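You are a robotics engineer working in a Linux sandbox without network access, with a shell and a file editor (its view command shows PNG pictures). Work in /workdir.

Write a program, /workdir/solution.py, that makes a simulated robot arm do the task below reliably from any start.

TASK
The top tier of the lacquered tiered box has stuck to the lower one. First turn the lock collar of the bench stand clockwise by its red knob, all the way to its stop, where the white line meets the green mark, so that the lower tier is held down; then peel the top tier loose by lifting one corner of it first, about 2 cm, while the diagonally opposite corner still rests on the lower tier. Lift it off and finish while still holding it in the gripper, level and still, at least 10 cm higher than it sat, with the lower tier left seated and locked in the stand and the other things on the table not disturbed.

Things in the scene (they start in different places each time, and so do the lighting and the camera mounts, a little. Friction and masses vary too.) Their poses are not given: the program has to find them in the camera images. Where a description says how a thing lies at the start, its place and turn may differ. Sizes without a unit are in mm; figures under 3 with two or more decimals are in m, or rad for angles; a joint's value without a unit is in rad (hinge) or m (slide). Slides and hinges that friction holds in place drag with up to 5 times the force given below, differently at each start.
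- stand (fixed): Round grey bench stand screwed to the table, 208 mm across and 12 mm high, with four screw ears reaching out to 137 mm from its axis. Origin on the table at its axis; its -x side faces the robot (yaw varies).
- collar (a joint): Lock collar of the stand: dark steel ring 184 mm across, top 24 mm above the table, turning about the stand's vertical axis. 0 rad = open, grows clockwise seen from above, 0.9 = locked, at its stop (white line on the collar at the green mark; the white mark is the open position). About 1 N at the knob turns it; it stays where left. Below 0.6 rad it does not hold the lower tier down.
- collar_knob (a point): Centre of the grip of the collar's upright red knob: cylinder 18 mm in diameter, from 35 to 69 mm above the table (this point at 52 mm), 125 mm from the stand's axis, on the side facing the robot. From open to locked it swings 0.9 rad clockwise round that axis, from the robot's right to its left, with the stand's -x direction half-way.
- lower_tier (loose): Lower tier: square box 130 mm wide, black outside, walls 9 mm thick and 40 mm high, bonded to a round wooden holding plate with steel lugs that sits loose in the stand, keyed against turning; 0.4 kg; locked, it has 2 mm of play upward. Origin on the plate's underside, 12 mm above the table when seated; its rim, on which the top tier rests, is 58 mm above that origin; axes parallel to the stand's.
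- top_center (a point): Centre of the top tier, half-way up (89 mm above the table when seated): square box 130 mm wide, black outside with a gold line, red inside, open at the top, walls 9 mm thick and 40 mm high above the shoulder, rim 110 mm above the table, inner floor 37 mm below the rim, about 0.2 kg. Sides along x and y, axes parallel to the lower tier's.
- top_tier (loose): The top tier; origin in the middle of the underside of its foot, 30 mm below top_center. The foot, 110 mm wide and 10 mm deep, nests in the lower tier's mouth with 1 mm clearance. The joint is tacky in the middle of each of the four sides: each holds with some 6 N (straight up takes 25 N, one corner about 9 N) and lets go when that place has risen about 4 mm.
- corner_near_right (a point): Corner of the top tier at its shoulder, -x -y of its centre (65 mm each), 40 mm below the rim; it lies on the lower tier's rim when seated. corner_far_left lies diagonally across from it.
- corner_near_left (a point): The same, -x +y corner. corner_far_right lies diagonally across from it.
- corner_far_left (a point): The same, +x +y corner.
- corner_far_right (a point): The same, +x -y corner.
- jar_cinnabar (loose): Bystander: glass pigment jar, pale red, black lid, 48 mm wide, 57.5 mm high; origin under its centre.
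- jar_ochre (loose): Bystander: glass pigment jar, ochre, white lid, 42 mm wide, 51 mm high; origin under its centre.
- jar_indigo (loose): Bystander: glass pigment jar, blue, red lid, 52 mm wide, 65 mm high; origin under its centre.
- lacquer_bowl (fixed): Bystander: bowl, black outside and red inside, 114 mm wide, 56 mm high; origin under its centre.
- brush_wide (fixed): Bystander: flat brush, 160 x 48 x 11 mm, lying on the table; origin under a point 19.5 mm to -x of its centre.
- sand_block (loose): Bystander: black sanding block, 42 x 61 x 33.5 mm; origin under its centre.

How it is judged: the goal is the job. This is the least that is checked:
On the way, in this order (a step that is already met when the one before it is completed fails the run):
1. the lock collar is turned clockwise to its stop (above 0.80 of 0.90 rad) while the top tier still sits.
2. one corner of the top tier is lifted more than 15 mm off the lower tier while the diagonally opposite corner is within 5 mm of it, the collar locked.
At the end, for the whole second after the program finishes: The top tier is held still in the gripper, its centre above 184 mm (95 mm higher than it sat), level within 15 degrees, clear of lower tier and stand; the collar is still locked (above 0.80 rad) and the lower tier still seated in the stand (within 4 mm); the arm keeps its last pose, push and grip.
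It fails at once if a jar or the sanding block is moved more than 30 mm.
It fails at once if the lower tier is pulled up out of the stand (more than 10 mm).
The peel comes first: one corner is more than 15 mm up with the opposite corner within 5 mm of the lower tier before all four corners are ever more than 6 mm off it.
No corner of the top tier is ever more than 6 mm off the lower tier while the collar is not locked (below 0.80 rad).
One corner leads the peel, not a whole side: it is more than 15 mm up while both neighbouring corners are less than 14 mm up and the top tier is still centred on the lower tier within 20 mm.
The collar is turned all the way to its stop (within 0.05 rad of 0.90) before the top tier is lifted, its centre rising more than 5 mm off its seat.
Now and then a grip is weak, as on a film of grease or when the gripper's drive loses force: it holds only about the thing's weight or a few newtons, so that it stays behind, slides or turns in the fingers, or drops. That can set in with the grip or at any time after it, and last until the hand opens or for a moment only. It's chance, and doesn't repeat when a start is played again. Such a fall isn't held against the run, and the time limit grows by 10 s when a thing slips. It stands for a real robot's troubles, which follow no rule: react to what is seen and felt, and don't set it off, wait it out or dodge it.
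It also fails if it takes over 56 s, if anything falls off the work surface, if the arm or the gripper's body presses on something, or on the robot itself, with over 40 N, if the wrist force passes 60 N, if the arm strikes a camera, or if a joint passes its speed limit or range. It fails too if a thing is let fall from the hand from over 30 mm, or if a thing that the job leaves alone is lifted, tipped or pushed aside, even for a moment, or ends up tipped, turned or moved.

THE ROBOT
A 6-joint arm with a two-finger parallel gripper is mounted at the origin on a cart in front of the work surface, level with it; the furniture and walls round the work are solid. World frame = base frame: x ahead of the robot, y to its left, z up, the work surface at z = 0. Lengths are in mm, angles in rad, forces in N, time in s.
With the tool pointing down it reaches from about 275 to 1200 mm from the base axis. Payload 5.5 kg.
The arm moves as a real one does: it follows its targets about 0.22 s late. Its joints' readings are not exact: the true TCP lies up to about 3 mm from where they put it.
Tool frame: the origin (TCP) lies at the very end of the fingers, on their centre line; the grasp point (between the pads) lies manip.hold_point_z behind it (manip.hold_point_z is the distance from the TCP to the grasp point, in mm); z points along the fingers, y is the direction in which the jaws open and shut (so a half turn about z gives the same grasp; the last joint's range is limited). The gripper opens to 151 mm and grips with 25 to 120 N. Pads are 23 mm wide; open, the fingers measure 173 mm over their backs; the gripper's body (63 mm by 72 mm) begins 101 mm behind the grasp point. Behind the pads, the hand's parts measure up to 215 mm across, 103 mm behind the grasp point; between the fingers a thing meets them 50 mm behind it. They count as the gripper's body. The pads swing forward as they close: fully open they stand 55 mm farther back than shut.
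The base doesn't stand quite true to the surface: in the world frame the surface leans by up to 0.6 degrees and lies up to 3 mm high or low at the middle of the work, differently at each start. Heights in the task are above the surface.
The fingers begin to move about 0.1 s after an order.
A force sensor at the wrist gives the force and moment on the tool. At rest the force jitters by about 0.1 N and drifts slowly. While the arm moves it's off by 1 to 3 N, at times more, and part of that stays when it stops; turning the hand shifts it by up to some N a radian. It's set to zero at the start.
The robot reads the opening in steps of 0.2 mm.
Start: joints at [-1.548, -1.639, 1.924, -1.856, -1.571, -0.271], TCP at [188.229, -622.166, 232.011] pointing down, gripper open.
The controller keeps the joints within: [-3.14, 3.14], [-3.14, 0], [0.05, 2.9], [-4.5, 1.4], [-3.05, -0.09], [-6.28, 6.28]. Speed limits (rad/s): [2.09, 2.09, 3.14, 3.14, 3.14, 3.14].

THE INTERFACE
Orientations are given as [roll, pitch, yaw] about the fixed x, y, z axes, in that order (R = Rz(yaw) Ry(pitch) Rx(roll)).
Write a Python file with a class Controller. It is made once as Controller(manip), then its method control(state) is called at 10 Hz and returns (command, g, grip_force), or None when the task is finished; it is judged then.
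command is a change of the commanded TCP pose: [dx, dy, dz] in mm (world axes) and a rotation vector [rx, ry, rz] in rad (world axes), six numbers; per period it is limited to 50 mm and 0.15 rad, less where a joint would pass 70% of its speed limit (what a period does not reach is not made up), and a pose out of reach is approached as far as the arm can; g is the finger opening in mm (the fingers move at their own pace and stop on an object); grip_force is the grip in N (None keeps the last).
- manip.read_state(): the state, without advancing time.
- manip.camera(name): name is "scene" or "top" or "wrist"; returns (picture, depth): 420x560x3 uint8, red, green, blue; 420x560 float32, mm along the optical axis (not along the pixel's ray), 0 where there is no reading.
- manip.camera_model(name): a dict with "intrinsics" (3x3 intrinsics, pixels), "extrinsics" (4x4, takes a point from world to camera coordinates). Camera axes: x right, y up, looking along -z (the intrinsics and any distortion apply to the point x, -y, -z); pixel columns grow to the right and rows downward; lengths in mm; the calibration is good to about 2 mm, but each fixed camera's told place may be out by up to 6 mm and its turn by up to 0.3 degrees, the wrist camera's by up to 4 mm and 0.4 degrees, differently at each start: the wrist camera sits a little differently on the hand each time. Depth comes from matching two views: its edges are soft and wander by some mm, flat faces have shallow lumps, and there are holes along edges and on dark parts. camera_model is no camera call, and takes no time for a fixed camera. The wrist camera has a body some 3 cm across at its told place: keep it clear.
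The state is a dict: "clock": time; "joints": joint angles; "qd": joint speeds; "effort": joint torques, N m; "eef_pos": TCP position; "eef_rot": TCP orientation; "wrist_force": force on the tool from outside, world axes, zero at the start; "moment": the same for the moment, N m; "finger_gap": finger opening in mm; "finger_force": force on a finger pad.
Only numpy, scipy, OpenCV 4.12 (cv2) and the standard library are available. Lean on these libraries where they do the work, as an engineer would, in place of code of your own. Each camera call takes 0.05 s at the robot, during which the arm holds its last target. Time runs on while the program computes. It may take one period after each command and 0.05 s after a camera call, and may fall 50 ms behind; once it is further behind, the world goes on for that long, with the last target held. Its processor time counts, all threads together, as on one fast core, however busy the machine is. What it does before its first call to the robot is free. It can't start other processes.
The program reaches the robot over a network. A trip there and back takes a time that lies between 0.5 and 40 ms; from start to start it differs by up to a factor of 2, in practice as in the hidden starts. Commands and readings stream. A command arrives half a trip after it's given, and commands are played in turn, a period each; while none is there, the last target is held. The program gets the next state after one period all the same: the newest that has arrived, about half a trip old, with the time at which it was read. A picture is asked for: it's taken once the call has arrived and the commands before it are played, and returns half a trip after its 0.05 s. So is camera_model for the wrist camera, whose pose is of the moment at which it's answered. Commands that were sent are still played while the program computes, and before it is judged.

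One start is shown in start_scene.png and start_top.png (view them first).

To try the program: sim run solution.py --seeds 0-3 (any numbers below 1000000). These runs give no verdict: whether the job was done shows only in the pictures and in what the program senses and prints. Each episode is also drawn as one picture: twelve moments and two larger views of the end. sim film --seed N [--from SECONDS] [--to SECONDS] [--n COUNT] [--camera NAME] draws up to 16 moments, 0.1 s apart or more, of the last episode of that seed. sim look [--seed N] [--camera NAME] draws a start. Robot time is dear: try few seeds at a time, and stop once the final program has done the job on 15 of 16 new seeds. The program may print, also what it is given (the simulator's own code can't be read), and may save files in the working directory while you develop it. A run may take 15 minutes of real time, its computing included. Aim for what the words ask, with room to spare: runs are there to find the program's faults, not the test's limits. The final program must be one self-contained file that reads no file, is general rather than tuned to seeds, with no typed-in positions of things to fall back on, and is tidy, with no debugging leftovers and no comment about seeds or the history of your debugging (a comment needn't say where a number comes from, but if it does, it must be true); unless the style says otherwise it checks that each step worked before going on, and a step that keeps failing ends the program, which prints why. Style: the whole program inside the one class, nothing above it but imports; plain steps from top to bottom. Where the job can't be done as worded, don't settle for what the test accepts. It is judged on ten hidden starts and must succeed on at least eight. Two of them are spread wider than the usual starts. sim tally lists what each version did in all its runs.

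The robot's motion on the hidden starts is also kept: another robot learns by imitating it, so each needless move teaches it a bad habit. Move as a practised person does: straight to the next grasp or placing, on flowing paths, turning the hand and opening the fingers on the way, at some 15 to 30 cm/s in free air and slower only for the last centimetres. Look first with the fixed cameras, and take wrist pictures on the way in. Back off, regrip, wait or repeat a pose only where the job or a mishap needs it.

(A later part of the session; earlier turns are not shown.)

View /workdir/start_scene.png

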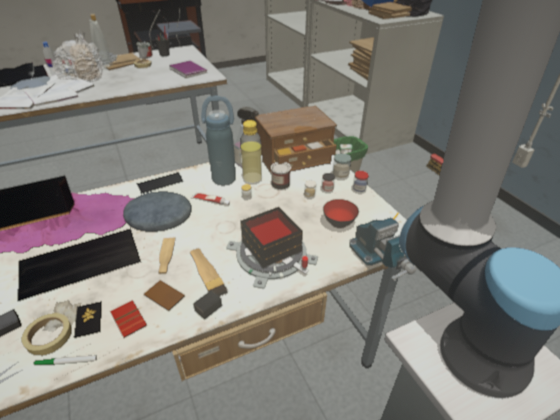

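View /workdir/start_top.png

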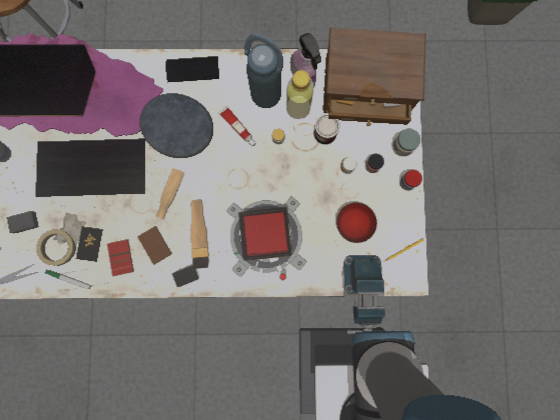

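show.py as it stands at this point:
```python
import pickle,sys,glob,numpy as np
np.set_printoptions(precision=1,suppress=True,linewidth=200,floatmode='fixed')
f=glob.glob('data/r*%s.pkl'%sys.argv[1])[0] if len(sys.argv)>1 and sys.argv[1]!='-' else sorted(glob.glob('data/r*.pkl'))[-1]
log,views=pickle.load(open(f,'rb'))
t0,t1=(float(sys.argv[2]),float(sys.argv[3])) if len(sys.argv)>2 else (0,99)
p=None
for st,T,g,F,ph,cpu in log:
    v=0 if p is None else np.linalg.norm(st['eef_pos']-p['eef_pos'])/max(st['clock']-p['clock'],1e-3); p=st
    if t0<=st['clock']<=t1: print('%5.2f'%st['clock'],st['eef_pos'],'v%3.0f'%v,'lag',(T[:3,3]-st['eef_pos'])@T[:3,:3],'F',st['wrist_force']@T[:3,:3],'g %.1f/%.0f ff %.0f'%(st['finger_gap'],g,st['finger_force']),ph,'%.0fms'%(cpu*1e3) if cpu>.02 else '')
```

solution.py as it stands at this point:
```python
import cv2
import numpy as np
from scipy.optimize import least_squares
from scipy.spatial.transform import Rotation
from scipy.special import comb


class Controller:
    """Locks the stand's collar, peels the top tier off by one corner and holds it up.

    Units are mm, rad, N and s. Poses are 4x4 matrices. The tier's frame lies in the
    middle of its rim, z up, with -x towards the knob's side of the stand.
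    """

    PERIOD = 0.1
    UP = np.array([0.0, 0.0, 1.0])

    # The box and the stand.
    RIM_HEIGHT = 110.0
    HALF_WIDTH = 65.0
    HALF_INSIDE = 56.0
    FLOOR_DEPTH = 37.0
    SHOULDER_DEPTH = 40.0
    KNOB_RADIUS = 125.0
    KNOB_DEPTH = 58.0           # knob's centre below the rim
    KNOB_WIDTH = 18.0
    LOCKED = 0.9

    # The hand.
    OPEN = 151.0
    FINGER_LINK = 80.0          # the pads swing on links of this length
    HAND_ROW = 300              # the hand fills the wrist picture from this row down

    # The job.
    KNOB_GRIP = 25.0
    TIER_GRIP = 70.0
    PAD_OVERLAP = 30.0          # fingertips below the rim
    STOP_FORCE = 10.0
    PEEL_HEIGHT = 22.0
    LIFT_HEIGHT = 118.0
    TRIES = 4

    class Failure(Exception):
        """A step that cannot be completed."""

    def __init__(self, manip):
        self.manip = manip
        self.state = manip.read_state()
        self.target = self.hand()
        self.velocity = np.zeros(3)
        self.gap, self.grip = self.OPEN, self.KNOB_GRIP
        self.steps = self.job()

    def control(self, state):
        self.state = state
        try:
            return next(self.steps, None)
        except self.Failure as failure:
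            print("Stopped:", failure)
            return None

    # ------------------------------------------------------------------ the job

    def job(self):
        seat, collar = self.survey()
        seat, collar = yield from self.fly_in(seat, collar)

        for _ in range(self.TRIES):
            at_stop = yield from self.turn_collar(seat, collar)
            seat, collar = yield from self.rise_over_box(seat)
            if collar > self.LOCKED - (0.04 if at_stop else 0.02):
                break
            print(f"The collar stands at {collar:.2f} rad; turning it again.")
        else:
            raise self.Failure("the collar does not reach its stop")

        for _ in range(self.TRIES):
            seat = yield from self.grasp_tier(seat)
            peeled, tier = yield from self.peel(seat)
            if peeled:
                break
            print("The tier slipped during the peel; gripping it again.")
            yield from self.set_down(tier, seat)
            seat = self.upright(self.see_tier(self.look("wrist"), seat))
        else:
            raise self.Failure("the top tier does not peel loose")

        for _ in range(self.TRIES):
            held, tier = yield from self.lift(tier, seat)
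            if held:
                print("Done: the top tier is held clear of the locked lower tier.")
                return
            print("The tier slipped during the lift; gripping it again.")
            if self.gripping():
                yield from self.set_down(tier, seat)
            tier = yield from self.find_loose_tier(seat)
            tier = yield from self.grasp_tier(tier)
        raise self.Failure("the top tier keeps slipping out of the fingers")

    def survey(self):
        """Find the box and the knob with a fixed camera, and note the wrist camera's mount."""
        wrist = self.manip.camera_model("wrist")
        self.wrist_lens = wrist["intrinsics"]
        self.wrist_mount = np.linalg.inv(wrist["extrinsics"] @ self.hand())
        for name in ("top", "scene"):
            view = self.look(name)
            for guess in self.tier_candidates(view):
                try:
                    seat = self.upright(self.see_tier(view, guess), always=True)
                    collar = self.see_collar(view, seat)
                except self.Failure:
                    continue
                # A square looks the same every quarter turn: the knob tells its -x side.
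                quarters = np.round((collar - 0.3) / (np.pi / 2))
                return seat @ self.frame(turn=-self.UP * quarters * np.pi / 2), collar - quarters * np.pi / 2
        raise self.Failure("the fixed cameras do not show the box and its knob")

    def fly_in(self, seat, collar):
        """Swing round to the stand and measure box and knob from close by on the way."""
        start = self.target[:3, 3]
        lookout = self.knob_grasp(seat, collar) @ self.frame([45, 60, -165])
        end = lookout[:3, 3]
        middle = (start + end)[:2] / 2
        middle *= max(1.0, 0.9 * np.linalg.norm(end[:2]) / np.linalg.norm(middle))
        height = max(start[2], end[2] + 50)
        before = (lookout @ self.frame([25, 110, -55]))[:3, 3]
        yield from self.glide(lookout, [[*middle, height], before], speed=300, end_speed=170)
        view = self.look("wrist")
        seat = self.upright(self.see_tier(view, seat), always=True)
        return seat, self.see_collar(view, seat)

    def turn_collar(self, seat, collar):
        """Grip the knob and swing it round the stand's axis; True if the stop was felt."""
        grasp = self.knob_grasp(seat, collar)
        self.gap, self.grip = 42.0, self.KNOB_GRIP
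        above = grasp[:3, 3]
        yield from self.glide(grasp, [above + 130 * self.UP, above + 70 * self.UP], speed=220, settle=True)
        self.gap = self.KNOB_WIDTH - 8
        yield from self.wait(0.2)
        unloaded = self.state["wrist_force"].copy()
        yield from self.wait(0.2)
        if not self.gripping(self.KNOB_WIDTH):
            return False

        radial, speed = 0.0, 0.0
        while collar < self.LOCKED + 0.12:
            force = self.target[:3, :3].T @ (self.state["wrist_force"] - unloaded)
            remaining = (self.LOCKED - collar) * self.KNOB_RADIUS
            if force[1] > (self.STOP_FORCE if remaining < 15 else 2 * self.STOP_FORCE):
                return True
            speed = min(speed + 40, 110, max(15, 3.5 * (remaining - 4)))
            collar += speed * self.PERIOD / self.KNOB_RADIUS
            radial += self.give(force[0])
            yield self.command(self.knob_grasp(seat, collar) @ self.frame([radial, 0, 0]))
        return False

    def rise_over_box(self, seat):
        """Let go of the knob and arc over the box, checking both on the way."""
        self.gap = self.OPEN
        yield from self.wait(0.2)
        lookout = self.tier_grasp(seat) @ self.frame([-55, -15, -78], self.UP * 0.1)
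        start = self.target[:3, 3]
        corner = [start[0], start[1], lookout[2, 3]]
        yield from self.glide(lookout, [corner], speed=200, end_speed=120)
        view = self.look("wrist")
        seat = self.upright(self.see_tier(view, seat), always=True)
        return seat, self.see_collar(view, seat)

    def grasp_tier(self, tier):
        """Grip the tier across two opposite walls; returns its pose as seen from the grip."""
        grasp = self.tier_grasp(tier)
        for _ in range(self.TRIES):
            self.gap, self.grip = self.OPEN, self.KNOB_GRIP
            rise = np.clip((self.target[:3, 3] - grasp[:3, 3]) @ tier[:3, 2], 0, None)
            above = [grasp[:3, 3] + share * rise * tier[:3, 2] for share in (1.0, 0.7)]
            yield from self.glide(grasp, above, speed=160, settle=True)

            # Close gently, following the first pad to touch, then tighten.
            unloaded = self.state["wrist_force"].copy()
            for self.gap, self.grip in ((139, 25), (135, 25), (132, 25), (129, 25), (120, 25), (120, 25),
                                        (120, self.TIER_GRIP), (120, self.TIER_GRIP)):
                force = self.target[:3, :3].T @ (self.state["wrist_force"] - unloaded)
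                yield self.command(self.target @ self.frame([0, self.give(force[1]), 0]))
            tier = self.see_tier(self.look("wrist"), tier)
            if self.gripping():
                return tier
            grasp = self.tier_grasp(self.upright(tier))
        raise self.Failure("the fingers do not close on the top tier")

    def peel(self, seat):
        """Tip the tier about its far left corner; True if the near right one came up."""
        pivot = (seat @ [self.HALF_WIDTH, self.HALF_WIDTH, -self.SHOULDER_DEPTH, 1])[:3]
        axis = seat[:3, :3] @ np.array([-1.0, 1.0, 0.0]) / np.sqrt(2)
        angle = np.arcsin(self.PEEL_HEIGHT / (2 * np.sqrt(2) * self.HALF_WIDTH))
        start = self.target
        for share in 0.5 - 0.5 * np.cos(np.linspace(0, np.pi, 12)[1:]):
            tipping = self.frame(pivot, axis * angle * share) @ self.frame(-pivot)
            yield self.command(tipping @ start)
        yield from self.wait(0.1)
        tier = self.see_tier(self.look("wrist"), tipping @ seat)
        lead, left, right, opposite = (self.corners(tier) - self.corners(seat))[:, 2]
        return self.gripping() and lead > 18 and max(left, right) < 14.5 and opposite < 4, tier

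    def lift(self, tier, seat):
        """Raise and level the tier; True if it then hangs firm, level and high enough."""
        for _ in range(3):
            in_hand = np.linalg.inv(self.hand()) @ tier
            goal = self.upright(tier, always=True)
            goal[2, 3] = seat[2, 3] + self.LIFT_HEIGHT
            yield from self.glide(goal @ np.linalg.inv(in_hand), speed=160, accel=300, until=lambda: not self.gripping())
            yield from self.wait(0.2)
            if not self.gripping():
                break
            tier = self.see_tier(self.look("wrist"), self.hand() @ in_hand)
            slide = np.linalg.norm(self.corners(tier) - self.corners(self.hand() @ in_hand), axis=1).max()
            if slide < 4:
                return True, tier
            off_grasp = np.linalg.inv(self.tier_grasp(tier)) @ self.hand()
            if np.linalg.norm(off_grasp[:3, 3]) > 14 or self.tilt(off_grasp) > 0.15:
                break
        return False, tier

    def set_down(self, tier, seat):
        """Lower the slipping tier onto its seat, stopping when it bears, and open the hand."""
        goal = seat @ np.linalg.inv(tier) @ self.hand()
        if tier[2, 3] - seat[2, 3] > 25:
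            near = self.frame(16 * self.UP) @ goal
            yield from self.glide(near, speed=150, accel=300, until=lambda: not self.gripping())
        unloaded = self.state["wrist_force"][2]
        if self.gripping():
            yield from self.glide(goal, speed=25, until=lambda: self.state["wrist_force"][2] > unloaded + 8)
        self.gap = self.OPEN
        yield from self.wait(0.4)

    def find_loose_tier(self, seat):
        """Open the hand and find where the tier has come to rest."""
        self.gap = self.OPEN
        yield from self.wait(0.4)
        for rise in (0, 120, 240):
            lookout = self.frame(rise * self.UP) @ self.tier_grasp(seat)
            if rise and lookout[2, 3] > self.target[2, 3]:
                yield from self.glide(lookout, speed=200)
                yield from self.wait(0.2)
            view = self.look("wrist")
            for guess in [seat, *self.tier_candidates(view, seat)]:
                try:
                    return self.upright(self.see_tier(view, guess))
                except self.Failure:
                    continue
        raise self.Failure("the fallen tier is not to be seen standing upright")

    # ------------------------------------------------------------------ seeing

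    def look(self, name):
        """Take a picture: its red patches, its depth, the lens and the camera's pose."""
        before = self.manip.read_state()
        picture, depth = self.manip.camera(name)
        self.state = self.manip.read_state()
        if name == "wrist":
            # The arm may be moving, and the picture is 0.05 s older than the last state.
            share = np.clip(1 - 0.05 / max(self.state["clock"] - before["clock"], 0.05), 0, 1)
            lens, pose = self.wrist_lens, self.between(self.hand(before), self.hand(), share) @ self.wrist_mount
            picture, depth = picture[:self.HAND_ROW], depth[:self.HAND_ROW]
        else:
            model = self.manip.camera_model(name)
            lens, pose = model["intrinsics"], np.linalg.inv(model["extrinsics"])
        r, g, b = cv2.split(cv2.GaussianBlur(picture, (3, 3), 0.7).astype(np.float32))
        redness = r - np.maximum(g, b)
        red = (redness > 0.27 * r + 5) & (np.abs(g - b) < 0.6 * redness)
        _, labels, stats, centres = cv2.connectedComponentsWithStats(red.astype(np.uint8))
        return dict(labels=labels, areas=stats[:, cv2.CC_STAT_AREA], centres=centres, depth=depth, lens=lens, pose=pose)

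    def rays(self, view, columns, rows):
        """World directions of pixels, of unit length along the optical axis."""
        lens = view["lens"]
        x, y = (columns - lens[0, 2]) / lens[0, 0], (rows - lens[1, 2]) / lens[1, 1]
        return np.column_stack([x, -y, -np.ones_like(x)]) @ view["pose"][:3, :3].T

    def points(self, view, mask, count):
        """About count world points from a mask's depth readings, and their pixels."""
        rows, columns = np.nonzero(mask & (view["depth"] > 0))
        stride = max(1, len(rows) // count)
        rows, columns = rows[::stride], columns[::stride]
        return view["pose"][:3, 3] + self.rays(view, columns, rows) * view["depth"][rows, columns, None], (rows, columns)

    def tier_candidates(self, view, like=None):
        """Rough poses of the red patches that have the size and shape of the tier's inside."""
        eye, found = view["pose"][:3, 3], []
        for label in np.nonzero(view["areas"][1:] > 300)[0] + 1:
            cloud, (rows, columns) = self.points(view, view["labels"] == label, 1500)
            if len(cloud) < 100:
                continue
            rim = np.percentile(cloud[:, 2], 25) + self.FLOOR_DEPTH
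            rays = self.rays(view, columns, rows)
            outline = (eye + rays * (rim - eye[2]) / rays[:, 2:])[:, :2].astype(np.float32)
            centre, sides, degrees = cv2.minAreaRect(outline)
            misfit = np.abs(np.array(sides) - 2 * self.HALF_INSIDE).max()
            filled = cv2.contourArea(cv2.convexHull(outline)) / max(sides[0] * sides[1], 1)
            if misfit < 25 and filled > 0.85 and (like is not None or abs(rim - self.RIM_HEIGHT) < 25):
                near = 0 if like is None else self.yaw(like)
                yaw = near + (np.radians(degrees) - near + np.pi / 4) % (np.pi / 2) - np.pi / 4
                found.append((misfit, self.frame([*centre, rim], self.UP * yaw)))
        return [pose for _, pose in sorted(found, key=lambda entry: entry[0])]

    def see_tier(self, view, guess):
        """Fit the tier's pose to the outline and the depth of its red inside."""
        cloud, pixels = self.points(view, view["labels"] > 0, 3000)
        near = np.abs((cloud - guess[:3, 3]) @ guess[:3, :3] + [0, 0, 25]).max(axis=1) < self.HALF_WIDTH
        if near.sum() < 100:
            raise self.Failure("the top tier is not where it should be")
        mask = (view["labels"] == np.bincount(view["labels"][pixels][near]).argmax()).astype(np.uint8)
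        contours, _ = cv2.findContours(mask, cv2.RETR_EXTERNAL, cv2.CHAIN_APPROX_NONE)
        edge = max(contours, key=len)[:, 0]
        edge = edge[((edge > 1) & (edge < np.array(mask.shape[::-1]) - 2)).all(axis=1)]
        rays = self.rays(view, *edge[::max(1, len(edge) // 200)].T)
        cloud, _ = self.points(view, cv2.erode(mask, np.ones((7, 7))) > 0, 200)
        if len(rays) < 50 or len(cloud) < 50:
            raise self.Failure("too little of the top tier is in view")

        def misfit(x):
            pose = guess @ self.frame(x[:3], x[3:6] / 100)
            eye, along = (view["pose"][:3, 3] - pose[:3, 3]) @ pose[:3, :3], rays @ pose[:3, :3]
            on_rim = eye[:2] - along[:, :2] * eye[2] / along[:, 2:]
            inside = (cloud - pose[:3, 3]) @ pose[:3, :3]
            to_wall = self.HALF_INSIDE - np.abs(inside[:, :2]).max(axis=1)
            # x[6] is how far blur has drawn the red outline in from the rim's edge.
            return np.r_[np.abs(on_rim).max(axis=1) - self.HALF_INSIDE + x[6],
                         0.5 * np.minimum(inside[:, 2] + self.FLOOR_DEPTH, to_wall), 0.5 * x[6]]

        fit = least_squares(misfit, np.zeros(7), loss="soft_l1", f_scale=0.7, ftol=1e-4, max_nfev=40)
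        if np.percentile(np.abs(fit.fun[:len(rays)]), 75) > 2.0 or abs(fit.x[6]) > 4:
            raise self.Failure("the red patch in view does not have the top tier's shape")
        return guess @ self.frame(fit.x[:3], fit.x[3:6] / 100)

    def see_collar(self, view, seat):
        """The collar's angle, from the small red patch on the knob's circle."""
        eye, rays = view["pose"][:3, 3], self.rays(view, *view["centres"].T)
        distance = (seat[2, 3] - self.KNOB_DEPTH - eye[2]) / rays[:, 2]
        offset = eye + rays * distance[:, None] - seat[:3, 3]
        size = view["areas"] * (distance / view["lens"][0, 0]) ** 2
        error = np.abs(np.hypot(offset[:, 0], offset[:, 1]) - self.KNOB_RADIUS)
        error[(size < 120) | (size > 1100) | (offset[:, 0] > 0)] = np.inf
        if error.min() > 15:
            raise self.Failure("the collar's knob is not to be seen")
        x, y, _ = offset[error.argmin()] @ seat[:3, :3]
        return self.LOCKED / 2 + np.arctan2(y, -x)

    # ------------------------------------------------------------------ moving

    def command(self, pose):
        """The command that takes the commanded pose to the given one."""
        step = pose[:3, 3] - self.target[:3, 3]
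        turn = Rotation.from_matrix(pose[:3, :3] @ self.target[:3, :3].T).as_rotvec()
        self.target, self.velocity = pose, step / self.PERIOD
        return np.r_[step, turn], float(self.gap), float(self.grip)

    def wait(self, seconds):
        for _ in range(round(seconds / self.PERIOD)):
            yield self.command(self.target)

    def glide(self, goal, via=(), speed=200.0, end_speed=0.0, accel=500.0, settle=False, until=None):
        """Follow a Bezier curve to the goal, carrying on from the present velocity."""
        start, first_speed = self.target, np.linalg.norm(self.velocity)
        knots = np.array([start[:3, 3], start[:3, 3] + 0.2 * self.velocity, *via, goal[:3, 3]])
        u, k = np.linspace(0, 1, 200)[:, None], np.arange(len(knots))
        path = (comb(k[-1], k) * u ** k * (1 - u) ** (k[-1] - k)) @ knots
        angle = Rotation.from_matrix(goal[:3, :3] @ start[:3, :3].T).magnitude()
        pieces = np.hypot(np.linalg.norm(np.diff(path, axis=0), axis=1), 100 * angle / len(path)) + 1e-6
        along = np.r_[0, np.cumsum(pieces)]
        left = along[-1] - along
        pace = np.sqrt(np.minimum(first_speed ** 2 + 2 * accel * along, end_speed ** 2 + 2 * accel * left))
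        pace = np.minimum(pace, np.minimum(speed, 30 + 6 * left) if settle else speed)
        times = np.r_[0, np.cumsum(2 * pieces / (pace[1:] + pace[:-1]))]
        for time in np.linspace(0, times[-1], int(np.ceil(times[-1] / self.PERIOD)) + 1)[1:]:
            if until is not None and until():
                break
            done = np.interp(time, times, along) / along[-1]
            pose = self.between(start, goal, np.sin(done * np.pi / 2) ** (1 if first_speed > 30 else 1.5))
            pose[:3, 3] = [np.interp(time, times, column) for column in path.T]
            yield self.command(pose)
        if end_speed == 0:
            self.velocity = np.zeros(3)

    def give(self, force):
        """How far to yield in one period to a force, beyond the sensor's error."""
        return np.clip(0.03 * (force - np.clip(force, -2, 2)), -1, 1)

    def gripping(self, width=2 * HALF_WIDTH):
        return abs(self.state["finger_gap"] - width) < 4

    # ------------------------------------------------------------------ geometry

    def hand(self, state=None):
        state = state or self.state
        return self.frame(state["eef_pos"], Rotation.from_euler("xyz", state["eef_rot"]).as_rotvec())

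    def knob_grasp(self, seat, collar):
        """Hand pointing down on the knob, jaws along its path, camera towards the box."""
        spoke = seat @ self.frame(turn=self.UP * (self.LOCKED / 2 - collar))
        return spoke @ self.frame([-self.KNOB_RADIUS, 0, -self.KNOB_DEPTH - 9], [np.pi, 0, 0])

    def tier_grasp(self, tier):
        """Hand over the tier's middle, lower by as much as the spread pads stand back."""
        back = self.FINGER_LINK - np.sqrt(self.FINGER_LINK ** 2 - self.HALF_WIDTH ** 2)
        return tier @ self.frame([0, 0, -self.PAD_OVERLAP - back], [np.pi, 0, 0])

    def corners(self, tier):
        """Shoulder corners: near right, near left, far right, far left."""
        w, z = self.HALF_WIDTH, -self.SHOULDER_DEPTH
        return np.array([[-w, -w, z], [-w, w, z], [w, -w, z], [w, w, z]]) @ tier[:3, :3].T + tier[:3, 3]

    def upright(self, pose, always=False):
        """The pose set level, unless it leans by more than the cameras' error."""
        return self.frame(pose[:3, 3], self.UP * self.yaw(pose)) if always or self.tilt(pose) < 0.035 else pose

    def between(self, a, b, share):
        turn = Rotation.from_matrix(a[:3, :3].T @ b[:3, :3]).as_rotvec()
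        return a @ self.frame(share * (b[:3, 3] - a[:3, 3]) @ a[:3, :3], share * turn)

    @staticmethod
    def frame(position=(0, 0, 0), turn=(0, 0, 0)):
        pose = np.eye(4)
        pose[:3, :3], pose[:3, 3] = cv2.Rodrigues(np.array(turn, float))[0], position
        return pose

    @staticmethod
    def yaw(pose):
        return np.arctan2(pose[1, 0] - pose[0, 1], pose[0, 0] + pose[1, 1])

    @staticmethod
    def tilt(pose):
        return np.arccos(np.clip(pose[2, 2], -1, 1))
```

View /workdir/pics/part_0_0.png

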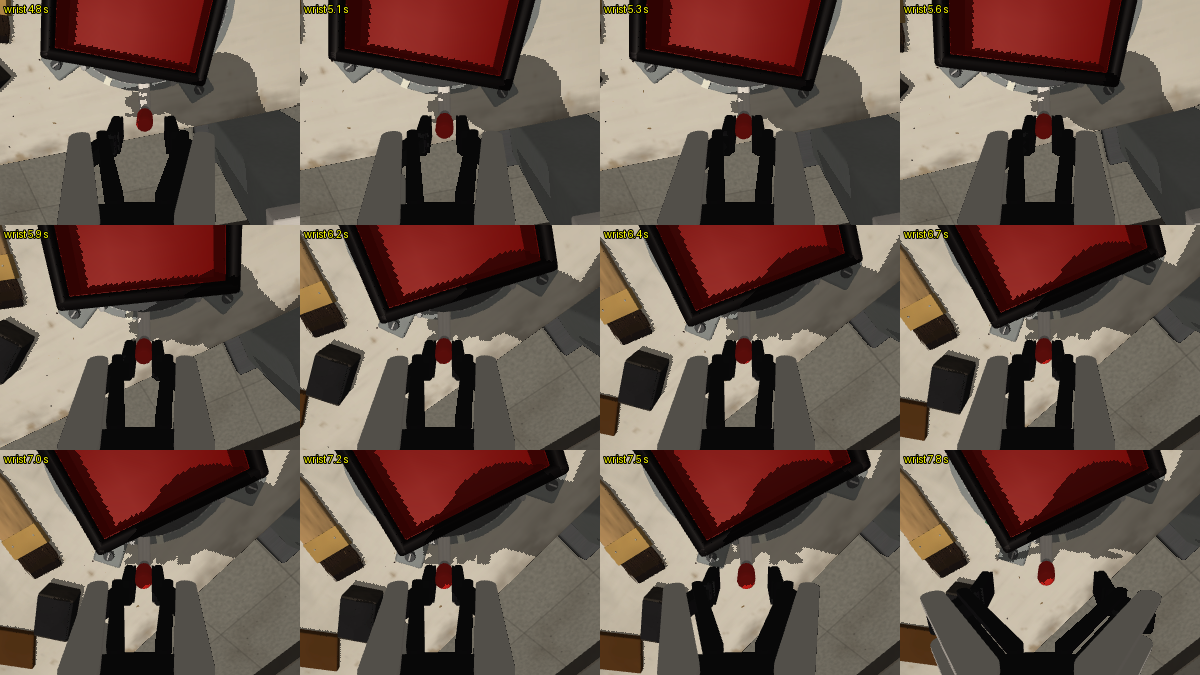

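```bash
cd /workdir; cat > ed.py <<'E'
import re
s=open('solution.py').read()
def rep(a,b):
    global s
    assert s.count(a)==1,(s.count(a),a)
    s=s.replace(a,b)
def fn(name,new):
    global s
    m=re.search(r'    def %s\(.*?(?=\n    def |\n    # ---|\n    @static)'%name,s,re.S)
    s=s[:m.start()]+new.strip('\n')+'\n'+s[m.end():]
E
cat > e1.py <<'E'
exec(open('ed.py').read())
rep('''            at_stop = yield from self.turn_collar(seat, collar)
''','''            seat, collar, pinched = yield from self.pinch_knob(seat, collar)
            at_stop = pinched and (yield from self.turn_collar(seat, collar))
''')
fn('turn_collar','''
    def pinch_knob(self, seat, collar):
        """Take the knob lightly, so that it can find its own place between the pads."""
        grasp = self.knob_grasp(seat, collar)
        self.gap, self.grip = 42.0, self.LIGHT_GRIP
        above = [grasp[:3, 3] + height * self.UP for height in (130, 70)]
        yield from self.glide(grasp, above, speed=220, settle=True)
        self.gap = self.KNOB_WIDTH + 4
        yield from self.wait(0.2)
        self.unloaded = self.state["wrist_force"].copy()
        self.gap = self.KNOB_WIDTH - 0.4
        yield from self.wait(0.2)

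        # The knob is now on the hand's centre line: where it seems not to be, the camera is off.
        knob = self.see_knob(self.look("wrist"), seat)
        if knob is None:
            return seat, collar, True
        aside = (knob - self.state["eef_pos"]) @ grasp[:3, 1]
        if abs(aside) > 10:
            return seat, collar, False
        self.wrist_mount[1, 3] -= aside
        seat = self.frame(-aside * grasp[:3, 1]) @ seat
        return seat, self.collar_angle(seat, grasp[:3, 3]), True

    def turn_collar(self, seat, collar):
        """Swing the knob round the stand's axis, creeping at the end; True if the stop was felt."""
        yielded, speed, drag = np.zeros(3), 0.0, 0.0
        while collar < self.LOCKED + 0.1:
            remaining = (self.LOCKED - collar) * self.KNOB_RADIUS
            force = self.force()
            if force[1] > (drag + self.STOP_FORCE if remaining < 8 else 3 * self.STOP_FORCE):
                self.gap = self.OPEN
                yield self.command(self.hand())
                return True
            if remaining > 4:
                drag += 0.3 * (max(force[1], 0) - drag)
            speed = min(speed + 40, 120, max(9, 4.5 * (remaining - 2)))
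            collar += speed * self.PERIOD / self.KNOB_RADIUS
            yielded += self.give(force) * [1, 0, 1]
            yield self.command(self.knob_grasp(seat, collar) @ self.frame(yielded))
        return False
''')
rep('''        self.gap = self.OPEN
        yield from self.wait(0.2)
        lookout''','''        self.gap = self.OPEN
        yield from self.wait(0.1)
        lookout''')
fn('grasp_tier','''
    def grasp_tier(self, tier):
        """Grip the tier across two opposite walls; returns its pose as seen from the grip."""
        for _ in range(self.TRIES):
            grasp = self.tier_grasp(tier)
            self.gap, self.grip = self.OPEN, self.LIGHT_GRIP
            height = max(0.0, (self.target[:3, 3] - grasp[:3, 3]) @ tier[:3, 2])
            above = [grasp[:3, 3] + share * height * tier[:3, 2] for share in (1.0, 0.7)]
            yield from self.glide(grasp, above, speed=160, settle=True)

            # Close gently, giving way to the first pad to touch, then tighten.
            self.unloaded = self.state["wrist_force"].copy()
            for step, clearance in enumerate((10, 6, 3, 1, -1, -10, -10, -10, -10)):
                self.gap = 2 * self.HALF_WIDTH + clearance
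                self.grip = self.LIGHT_GRIP if step < 6 else self.FIRM_GRIP
                yield self.command(self.target @ self.frame(self.give(self.force())))
            seen = self.see_tier(self.look("wrist"), tier)
            if self.gripping():
                return seen
            tier = self.upright(seen)
            self.gap = self.OPEN
            yield from self.wait(0.3)
        raise self.Failure("the fingers do not close on the top tier")
''')
rep('lead > 18 and','lead > 17.5 and')
rep('''until=lambda: not self.gripping())
            yield from self.wait(0.2)''','''until=lambda: not self.gripping())
            yield from self.wait(0.4)''')
fn('set_down','''
    def set_down(self, tier, seat):
        """Lower the slipping tier onto its seat, stopping when it bears, and open the hand."""
        def bears_or_fell():
            return self.force()[2] < -6 or not self.gripping()

        goal = self.frame(self.UP) @ seat @ np.linalg.inv(tier) @ self.hand()
        self.unloaded = self.state["wrist_force"].copy()
        if tier[2, 3] - seat[2, 3] > 25:
            yield from self.glide(self.frame(13 * self.UP) @ goal, speed=150, accel=300, settle=True, until=bears_or_fell)
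        yield from self.glide(goal, speed=9, until=bears_or_fell)
        self.gap = self.OPEN
        yield self.command(self.hand())
        yield from self.wait(0.3)
''')
rep('''                    return self.upright(self.see_tier(view, guess))
                except self.Failure:
                    continue
''','''                    tier = self.see_tier(view, guess)
                except self.Failure:
                    continue
                # The lower tier is red inside too.
                offset = tier[:3, 3] - seat[:3, 3]
                if offset[2] > -20 or np.hypot(*offset[:2]) > self.HALF_WIDTH:
                    return self.upright(tier)
''')
fn('see_collar','''
    def see_knob(self, view, seat):
        """The knob's centre, from the small red patch on its circle; None if there is none."""
        eye, rays = view["pose"][:3, 3], self.rays(view, *view["centres"].T)
        distance = (seat[2, 3] - self.KNOB_DEPTH - eye[2]) / rays[:, 2]
        offset = eye + rays * distance[:, None] - seat[:3, 3]
        size = view["areas"] * (distance / view["lens"][0, 0]) ** 2
        error = np.abs(np.hypot(offset[:, 0], offset[:, 1]) - self.KNOB_RADIUS)
        error[(size < 120) | (size > 1100) | (offset[:, 0] > 0)] = np.inf
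        return seat[:3, 3] + offset[error.argmin()] if error.min() < 15 else None

    def see_collar(self, view, seat):
        knob = self.see_knob(view, seat)
        if knob is None:
            raise self.Failure("the collar's knob is not to be seen")
        return self.collar_angle(seat, knob)
''')
fn('give','''
    def force(self):
        """The force on the tool since it was last noted as unloaded, in tool axes."""
        return (self.state["wrist_force"] - self.unloaded) @ self.target[:3, :3]

    def give(self, force):
        """How far to yield in one period to a force, beyond the sensor's error."""
        return np.clip(0.02 * (force - np.clip(force, -2, 2)), -0.6, 0.6)
''')
rep('''    def gripping(self, width=2 * HALF_WIDTH):
        return abs(self.state["finger_gap"] - width) < 4''','''    def gripping(self):
        return abs(self.state["finger_gap"] - 2 * self.HALF_WIDTH) < 4''')
rep('''    def knob_grasp(self''','''    def collar_angle(self, seat, knob):
        x, y, _ = (knob - seat[:3, 3]) @ seat[:3, :3]
        return self.LOCKED / 2 + np.arctan2(y, -x)

    def knob_grasp(self''')
s=s.replace('KNOB_GRIP','LIGHT_GRIP').replace('TIER_GRIP = 70.0','FIRM_GRIP = 60.0')
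rep('STOP_FORCE = 10.0','STOP_FORCE = 5.0            # beyond the collar\'s own drag')
rep('''        self.velocity = np.zeros(3)
        self.gap''','''        self.velocity = np.zeros(3)
        self.unloaded = np.zeros(3)
        self.gap''')
open('solution.py','w').write(s)
E
python3 e1.py
cat >> dev_tail.py <<'E'
    def turn_collar(s,seat,c):
        print('   pinched collar %.3f mount y %.1f'%(c,s.wrist_mount[1,3]))
        r=yield from super().turn_collar(seat,c)
        print('   stop',r,'hand angle %.3f'%s.collar_angle(seat,s.state['eef_pos'])); return r
E
cat solution.py dev_tail.py > dev.py; sim run dev.py --seeds 0-2; python3 show.py - 4.5 12.5
```

```text
seed 0: ran (18.72 s)
  peaks (forces smoothed over 0.04 s; joint_speed as a share of its limit): {'wrist_N': 20.01, 'joint_speed': 0.38}
  printed:
    0.1 tier [511.63 296.79 110.05] yaw -0.389 tilt 0.071 dcorner z [-3.91  4.98 -1.28  7.61] d [-0.   -0.19  1.75]
       collar 0.256
    3.7 tier [506.46 295.73 114.77] yaw -0.393 tilt 0.013 dcorner z [5.23 5.81 3.64 4.22] d [-5.18 -1.06  4.72]
       collar 0.275
       pinched collar 0.261 mount y 6.3
       stop True hand angle 0.921
    8.5 tier [507.1  299.43 113.6 ] yaw -0.394 tilt 0.014 dcorner z [-1.93 -0.17 -2.17 -0.41] d [ 0.24  1.91 -1.17]
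       collar 0.899
    10.5 tier [509.24 298.21 113.83] yaw -0.393 tilt 0.013 dcorner z [ 0.23  1.47 -0.99  0.25] d [ 2.14 -1.22  0.24]
    11.8 tier [512.8  300.2  120.87] yaw -0.392 tilt 0.088 dcorner z [-6.68 -5.06 -2.57 -0.95] d [-1.53  0.04 -3.68]
    The tier slipped during the peel; gripping it again.
    13.2 tier [511.52 298.87 119.98] yaw -0.391 tilt 0.069 dcorner z [12.43  6.27  6.21  0.05] d [2.28 0.66 6.15]
    14.4 tier [512.09 298.65 119.37] yaw -0.391 tilt 0.062 dcorner z [-1.13 -1.08 -0.19 -0.13] d [ 0.57 -0.22 -0.62]
    15.6 tier [517.02 300.61 129.05] yaw -0.391 tilt 0.175 dcorner z [-1.37 -0.51 -0.93 -0.07] d [-0.74 -0.3  -0.67]
    17.4 tier [516.89 300.59 236.91] yaw -0.390 tilt 0.012 dcorner z [ 0.83  0.52 -0.58 -0.89] d [ 0.04  0.02 -0.03]
    Done: the top tier is held clear of the locked lower tier.
    LOG 1799217491_1181
seed 1: ran (14.9 s)
  peaks (forces smoothed over 0.04 s; joint_speed as a share of its limit): {'wrist_N': 21.46, 'joint_speed': 0.37}
  printed:
    0.1 tier [589.5  266.03 107.44] yaw 0.357 tilt 0.030 dcorner z [ 3.65  3.09 -0.16 -0.72] d [-0.58  0.04  1.45]
       collar 0.221
    3.6 tier [593.92 258.38 111.73] yaw 0.348 tilt 0.013 dcorner z [3.96 5.48 3.11 4.63] d [ 4.42 -7.66  4.29]
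       collar 0.247
       pinched collar 0.263 mount y 10.2
       stop True hand angle 0.928
    8.6 tier [593.   259.61 110.08] yaw 0.350 tilt 0.014 dcorner z [-1.68 -0.38 -2.91 -1.61] d [-1.97  2.94 -1.65]
       collar 0.898
    10.6 tier [598.75 260.58 110.1 ] yaw 0.365 tilt 0.017 dcorner z [ 0.16  1.57 -1.52 -0.11] d [5.75 0.97 0.02]
    11.8 tier [600.41 265.01 119.63] yaw 0.368 tilt 0.113 dcorner z [-2.04 -1.5  -0.93 -0.39] d [-0.73 -0.48 -1.17]
    13.6 tier [600.25 265.03 227.87] yaw 0.367 tilt 0.004 dcorner z [ 0.46  0.31 -0.06 -0.21] d [-0.06  0.04  0.13]
    Done: the top tier is held clear of the locked lower tier.
    LOG 1799217482_1185
seed 2: ran (18.9 s)
  peaks (forces smoothed over 0.04 s; joint_speed as a share of its limit): {'wrist_N': 25.08, 'joint_speed': 0.36}
  printed:
    0.1 tier [523.46 267.2  112.3 ] yaw -0.331 tilt 0.038 dcorner z [-2.21  0.69  1.75  4.65] d [-0.07 -0.21  1.19]
       collar 0.177
    3.6 tier [518.38 263.27 110.95] yaw -0.334 tilt 0.013 dcorner z [-0.46 -0.59 -2.12 -2.25] d [-5.08 -3.93 -1.36]
       collar 0.200
       pinched collar 0.185 mount y 6.3
       stop True hand angle 0.930
    8.6 tier [517.17 269.03 109.31] yaw -0.337 tilt 0.007 dcorner z [-1.42 -1.08 -2.2  -1.86] d [-1.37  3.9  -1.64]
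       collar 0.900
    10.6 tier [520.65 267.75 109.69] yaw -0.339 tilt 0.005 dcorner z [ 0.59  0.84 -0.08  0.18] d [ 3.48 -1.28  0.38]
    11.9 tier [524.23 269.9  116.64] yaw -0.339 tilt 0.087 dcorner z [-7.08 -4.71 -3.08 -0.71] d [-1.38 -0.17 -3.75]
    The tier slipped during the peel; gripping it again.
    13.3 tier [523.09 268.8  115.74] yaw -0.335 tilt 0.071 dcorner z [12.42  6.2   6.09 -0.13] d [2.43 1.05 6.05]
    14.5 tier [523.7  268.74 115.33] yaw -0.336 tilt 0.069 dcorner z [-0.59 -0.45 -0.37 -0.23] d [ 0.62 -0.07 -0.41]
    15.8 tier [528.52 271.14 124.88] yaw -0.335 tilt 0.182 dcorner z [-1.36 -1.13 -0.48 -0.25] d [-0.76 -0.23 -0.76]
    17.6 tier [528.56 271.03 232.97] yaw -0.335 tilt 0.005 dcorner z [ 0.18  0.47 -0.41 -0.12] d [ 0.19 -0.08  0.03]
    Done: the top tier is held clear of the locked lower tier.
    LOG 1799217492_1183
seed 0 drawn, picture: /workdir/pics/film_13_0.png
seed 1 drawn, picture: /workdir/pics/film_13_1.png
seed 2 drawn, picture: /workdir/pics/film_13_2.png
3 run
 4.57 [396.1 272.7  86.1] v188 lag [-2.4 -0.9 39.9] F [ 0.5 -0.7  0.8] g 42.0/42 ff 0 pinch_knob/glide 
 4.67 [395.0 273.4  70.5] v156 lag [-1.2 -0.4 26.6] F [ 0.3 -0.4 -0.0] g 42.0/42 ff 0 pinch_knob/glide 
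 4.77 [394.3 273.6  59.0] v115 lag [-0.5 -0.1 15.1] F [ 0.4 -0.4  0.6] g 42.0/22 ff 0 pinch_knob/wait 
 4.87 [394.0 273.7  51.5] v 76 lag [-0.1 -0.1  7.5] F [ 0.1 -0.2  0.6] g 42.0/22 ff 0 pinch_knob/wait 
 4.97 [393.8 273.7  47.3] v 41 lag [ 0.0 -0.1  3.4] F [-0.3  0.1  0.5] g 31.7/18 ff 0 pinch_knob/wait 
 5.07 [393.8 273.8  45.4] v 20 lag [ 0.0 -0.0  1.4] F [-0.1 -0.0  0.3] g 22.1/18 ff 0 pinch_knob/wait 
 5.17 [393.9 273.8  44.6] v  8 lag [-0.1 -4.0  0.5] F [-4.0  1.3 -8.1] g 17.9/18 ff 4 turn_collar/turn_collar 
 5.34 [394.0 273.9  44.4] v  2 lag [ -0.8 -11.9   0.1] F [-3.9  1.8 -8.9] g 17.7/18 ff 5 turn_collar/turn_collar 
 5.44 [394.1 275.0  44.3] v 11 lag [ -2.3 -22.7  -0.1] F [-3.8  2.5 -8.4] g 17.7/18 ff 5 turn_collar/turn_collar 
 5.54 [394.4 278.5  44.2] v 35 lag [ -4.1 -30.9  -0.3] F [-4.7  3.6 -7.6] g 17.7/18 ff 5 turn_collar/turn_collar 
 5.64 [395.2 285.2  44.2] v 68 lag [ -5.6 -36.0  -0.4] F [-6.1  3.3 -6.0] g 17.7/18 ff 5 turn_collar/turn_collar 
 5.74 [397.0 294.4  44.2] v 93 lag [ -6.4 -38.5  -0.5] F [-6.1  4.2 -4.4] g 17.7/18 ff 5 turn_collar/turn_collar 
 5.84 [399.9 304.7  44.2] v107 lag [ -6.9 -39.7  -0.5] F [-7.5  4.3 -2.7] g 17.7/18 ff 4 turn_collar/turn_collar 
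 5.94 [404.0 315.4  44.2] v114 lag [ -5.6 -35.5  -0.5] F [-7.4  4.8 -0.4] g 17.7/18 ff 4 turn_collar/turn_collar 
 6.04 [409.1 325.8  44.2] v117 lag [ -3.7 -27.9  -0.5] F [-8.7  3.0 -0.1] g 17.7/18 ff 4 turn_collar/turn_collar 
 6.14 [414.5 335.0  44.2] v106 lag [ -2.0 -19.6  -0.4] F [-8.1  2.5  0.9] g 17.7/18 ff 4 turn_collar/turn_collar 
 6.24 [418.9 341.7  44.2] v 80 lag [ -0.9 -12.8  -0.4] F [-6.5  2.1  1.3] g 17.7/18 ff 4 turn_collar/turn_collar 
 6.34 [422.1 346.1  44.3] v 55 lag [-0.3 -8.3 -0.3] F [-5.2  1.0  1.9] g 17.7/18 ff 4 turn_collar/turn_collar 
 6.44 [424.3 348.8  44.3] v 35 lag [-0.1 -5.7 -0.4] F [-3.5  1.0  1.4] g 17.7/18 ff 4 turn_collar/turn_collar 
 6.54 [425.7 350.5  44.3] v 22 lag [ 0.1 -4.5 -0.3] F [-2.0  1.0  1.9] g 17.7/18 ff 4 turn_collar/turn_collar 
 6.64 [426.6 351.6  44.3] v 15 lag [ 0.2 -3.9 -0.4] F [-2.2  1.6  2.3] g 17.7/18 ff 4 turn_collar/turn_collar 
 6.74 [427.4 352.4  44.3] v 12 lag [ 0.2 -3.7 -0.3] F [-1.6  1.0  2.3] g 17.7/18 ff 4 turn_collar/turn_collar 
 6.84 [428.0 353.2  44.3] v 10 lag [ 0.2 -3.6 -0.3] F [-1.8  1.1  1.9] g 17.7/18 ff 4 turn_collar/turn_collar 
 6.94 [428.7 353.9  44.3] v  9 lag [ 0.3 -3.6 -0.4] F [-2.2  1.2  1.8] g 17.7/18 ff 4 turn_collar/turn_collar 
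 7.04 [429.3 354.6  44.3] v  9 lag [ 0.3 -3.5 -0.4] F [-2.6  1.3  1.8] g 17.7/18 ff 4 turn_collar/turn_collar 
 7.14 [429.9 355.2  44.3] v  9 lag [ 0.3 -3.6 -0.4] F [-2.4  1.0  1.5] g 17.7/18 ff 4 turn_collar/turn_collar 
 7.24 [430.6 355.9  44.3] v  9 lag [ 0.3 -3.5 -0.3] F [-2.9  1.6  1.5] g 17.7/18 ff 4 turn_collar/turn_collar 
 7.34 [431.3 356.5  44.3] v  9 lag [ 0.3 -3.5 -0.3] F [-3.6  1.7  1.6] g 17.7/18 ff 4 turn_collar/turn_collar 
 7.44 [431.5 356.8  44.2] v  4 lag [0.0 0.0 0.0] F [-2.9 12.3 -8.4] g 17.7/151 ff 6 turn_collar/turn_collar 
 7.54 [431.8 357.0  44.1] v  4 lag [-0.0  0.4 -0.1] F [ -3.1  20.3 -16.7] g 17.7/151 ff 10 rise_over_box/wait 
 7.64 [432.7 357.6  44.4] v 11 lag [-0.2  1.4 -0.5] F [ 0.3 -0.4 -0.4] g 28.0/151 ff 0 rise_over_box/glide 
 7.74 [432.3 357.3  44.4] v  5 lag [ 0.2  1.0 -6.2] F [0.0 0.2 0.1] g 44.0/151 ff 0 rise_over_box/glide 
 7.84 [431.8 357.0  44.5] v  6 lag [  1.7   0.8 -16.8] F [-0.0  0.5  0.4] g 60.1/151 ff 0 rise_over_box/glide 
 7.94 [431.6 356.7  46.2] v 17 lag [  5.5   1.6 -30.5] F [-0.2  0.3  0.5] g 76.0/151 ff 0 rise_over_box/glide 
 8.04 [431.8 356.2  51.1] v 50 lag [ 12.0   4.4 -42.6] F [-0.7 -0.3  0.4] g 92.2/151 ff 0 rise_over_box/glide 
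 8.14 [432.8 354.8  60.2] v 92 lag [ 20.6   9.6 -48.3] F [-0.5 -0.0 -0.1] g 108.1/151 ff 0 rise_over_box/glide 
 8.24 [435.1 351.7  73.0] v133 lag [ 30.1  16.6 -46.2] F [-0.7 -0.5  0.3] g 123.8/151 ff 0 rise_over_box/glide 
 8.34 [439.1 346.2  87.5] v161 lag [ 38.3  23.2 -37.0] F [-0.8 -0.6 -0.5] g 138.4/151 ff 0 rise_over_box/glide 
 8.44 [445.1 337.7 101.3] v172 lag [ 40.9  25.5 -24.3] F [ 0.5  0.2 -0.3] g 149.2/151 ff 0 rise_over_box/glide 
 8.54 [452.7 326.6 112.2] v173 lag [ 42.0  25.0 -13.9] F [ 0.6 -0.8 -0.5] g 150.7/151 ff 0 grasp_tier/glide 
 8.72 [465.5 307.4 122.2] v144 lag [36.5 16.0 -2.1] F [0.5 0.1 0.3] g 150.7/151 ff 0 grasp_tier/glide 
 8.82 [471.5 299.1 124.2] v104 lag [40.5 11.9  6.7] F [-0.3  0.4 -0.2] g 150.7/151 ff 0 grasp_tier/glide 
 8.92 [479.7 290.7 124.8] v118 lag [37.6  7.3 19.5] F [-0.6  0.2 -0.2] g 150.7/151 ff 0 grasp_tier/glide 
 9.02 [489.7 283.0 122.9] v128 lag [28.9  3.8 31.9] F [-0.6  0.6 -0.8] g 150.7/151 ff 0 grasp_tier/glide 
 9.12 [499.7 277.2 117.2] v129 lag [18.8  1.8 40.9] F [ 0.7  0.4 -1.0] g 150.7/151 ff 0 grasp_tier/glide 
 9.22 [507.4 273.3 107.5] v130 lag [10.6  0.8 45.0] F [ 1.1 -0.2  0.5] g 150.7/151 ff 0 grasp_tier/glide 
 9.32 [512.4 271.1  95.1] v135 lag [ 5.2  0.4 41.8] F [ 0.5  0.2 -0.3] g 150.7/151 ff 0 grasp_tier/glide 
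 9.42 [515.1 270.0  81.7] v138 lag [ 2.3  0.2 33.6] F [-0.1 -0.2 -0.1] g 150.7/151 ff 0 grasp_tier/glide 
 9.52 [516.3 269.4  69.1] v126 lag [ 1.0  0.1 23.2] F [0.1 0.6 0.9] g 150.7/151 ff 0 grasp_tier/glide 
 9.62 [516.8 269.2  59.3] v 99 lag [ 0.4  0.0 13.3] F [0.0 0.2 0.9] g 150.7/140 ff 0 grasp_tier 
 9.72 [516.9 269.1  52.6] v 66 lag [ 0.3 -0.0  6.7] F [0.5 0.0 0.3] g 150.7/136 ff 0 grasp_tier 
 9.82 [517.0 269.0  48.9] v 37 lag [ 0.2 -0.1  3.0] F [-0.1  0.2  0.7] g 143.6/133 ff 0 grasp_tier 
 9.92 [517.0 269.0  47.2] v 17 lag [ 0.1 -0.1  1.2] F [-0.0  0.2  0.4] g 136.1/131 ff 0 grasp_tier 
10.02 [517.1 269.0  46.5] v  7 lag [ 0.1 -0.0  0.5] F [-0.1 -0.0  0.0] g 133.1/129 ff 0 grasp_tier 
10.12 [517.1 269.0  46.2] v  3 lag [ 0.0 -0.0  0.2] F [0.1 0.0 0.2] g 130.9/120 ff 0 grasp_tier 
10.22 [517.6 269.1  46.5] v  6 lag [-0.4  0.2  0.4] F [-1.7  0.5 -8.5] g 129.6/120 ff 39 grasp_tier 
10.32 [518.1 269.2  47.0] v  7 lag [-0.9  0.5  0.6] F [ -2.6   0.1 -15.5] g 128.8/120 ff 93 grasp_tier 
10.42 [518.1 269.2  46.9] v  1 lag [-0.9  0.5  0.3] F [ -0.2   1.0 -10.3] g 128.8/120 ff 97 grasp_tier 
10.52 [517.4 269.1  46.4] v  9 lag [-0.2  0.2 -0.4] F [ 0.4 -0.9 -0.1] g 130.0/120 ff 8 peel 
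10.70 [517.2 269.1  46.5] v  1 lag [-0.2  0.3 -1.0] F [ 0.3 -1.4  0.7] g 130.0/120 ff 7 peel 
10.80 [517.1 269.1  46.6] v  2 lag [-0.3  0.4 -1.9] F [-0.1 -1.2  0.6] g 130.0/120 ff 7 peel 
10.90 [517.0 269.1  46.8] v  3 lag [-0.4  0.6 -3.0] F [-0.1 -1.1  0.5] g 130.0/120 ff 7 peel 
11.00 [516.9 269.0  47.4] v  6 lag [-0.6  0.8 -4.0] F [-0.1 -1.0  0.7] g 130.0/120 ff 7 peel 
11.10 [516.7 268.9  48.3] v  9 lag [-0.8  0.9 -4.7] F [-0.5 -0.6  0.7] g 130.0/120 ff 7 peel 
11.20 [516.5 268.7  49.5] v 12 lag [-0.9  1.0 -5.1] F [-0.1 -0.2  0.4] g 130.2/120 ff 7 peel 
11.30 [516.9 268.8  51.4] v 19 lag [-1.4  1.3 -4.5] F [ 0.4 -1.4 -1.8] g 128.6/120 ff 100 peel 
11.40 [516.4 268.6  52.6] v 13 lag [-1.1  1.1 -4.4] F [ 1.3 -2.3  2.4] g 128.6/120 ff 102 peel 
11.50 [516.0 268.4  53.9] v 13 lag [-0.8  0.9 -3.8] F [ 2.2 -2.2  4.8] g 128.6/120 ff 104 peel 
11.60 [515.8 268.4  55.4] v 15 lag [-0.6  0.7 -2.6] F [-1.0 -0.7 -0.5] g 128.6/120 ff 104 peel 
11.70 [515.6 268.3  56.5] v 11 lag [-0.3  0.4 -1.5] F [-1.4  0.4 -1.1] g 128.6/120 ff 104 peel/wait 
11.80 [515.4 268.2  57.2] v  8 lag [-0.1  0.2 -0.7] F [-1.4  0.8 -1.1] g 128.6/120 ff 104 set_down/glide 
11.98 [515.4 268.1  57.9] v  4 lag [-0.0 -0.0  0.1] F [-0.5  0.9 -0.4] g 128.6/120 ff 104 set_down/glide 
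12.08 [515.4 268.0  57.9] v  1 lag [ 0.0 -0.1  0.4] F [0.2 0.9 0.4] g 128.6/120 ff 104 set_down/glide 
12.18 [515.3 268.0  57.9] v  1 lag [ 0.1 -0.2  0.7] F [0.1 0.8 0.9] g 128.6/120 ff 104 set_down/glide 
12.28 [515.3 268.0  57.7] v  2 lag [ 0.2 -0.3  1.0] F [-0.5  1.0  0.6] g 128.6/120 ff 104 set_down/glide 
12.38 [515.3 268.1  57.5] v  2 lag [ 0.3 -0.3  1.2] F [0.1 1.0 0.4] g 128.6/120 ff 104 set_down/glide 
12.48 [515.4 268.1  57.2] v  3 lag [ 0.2 -0.3  1.5] F [1.2 0.4 1.8] g 128.6/120 ff 104 set_down/glide
```

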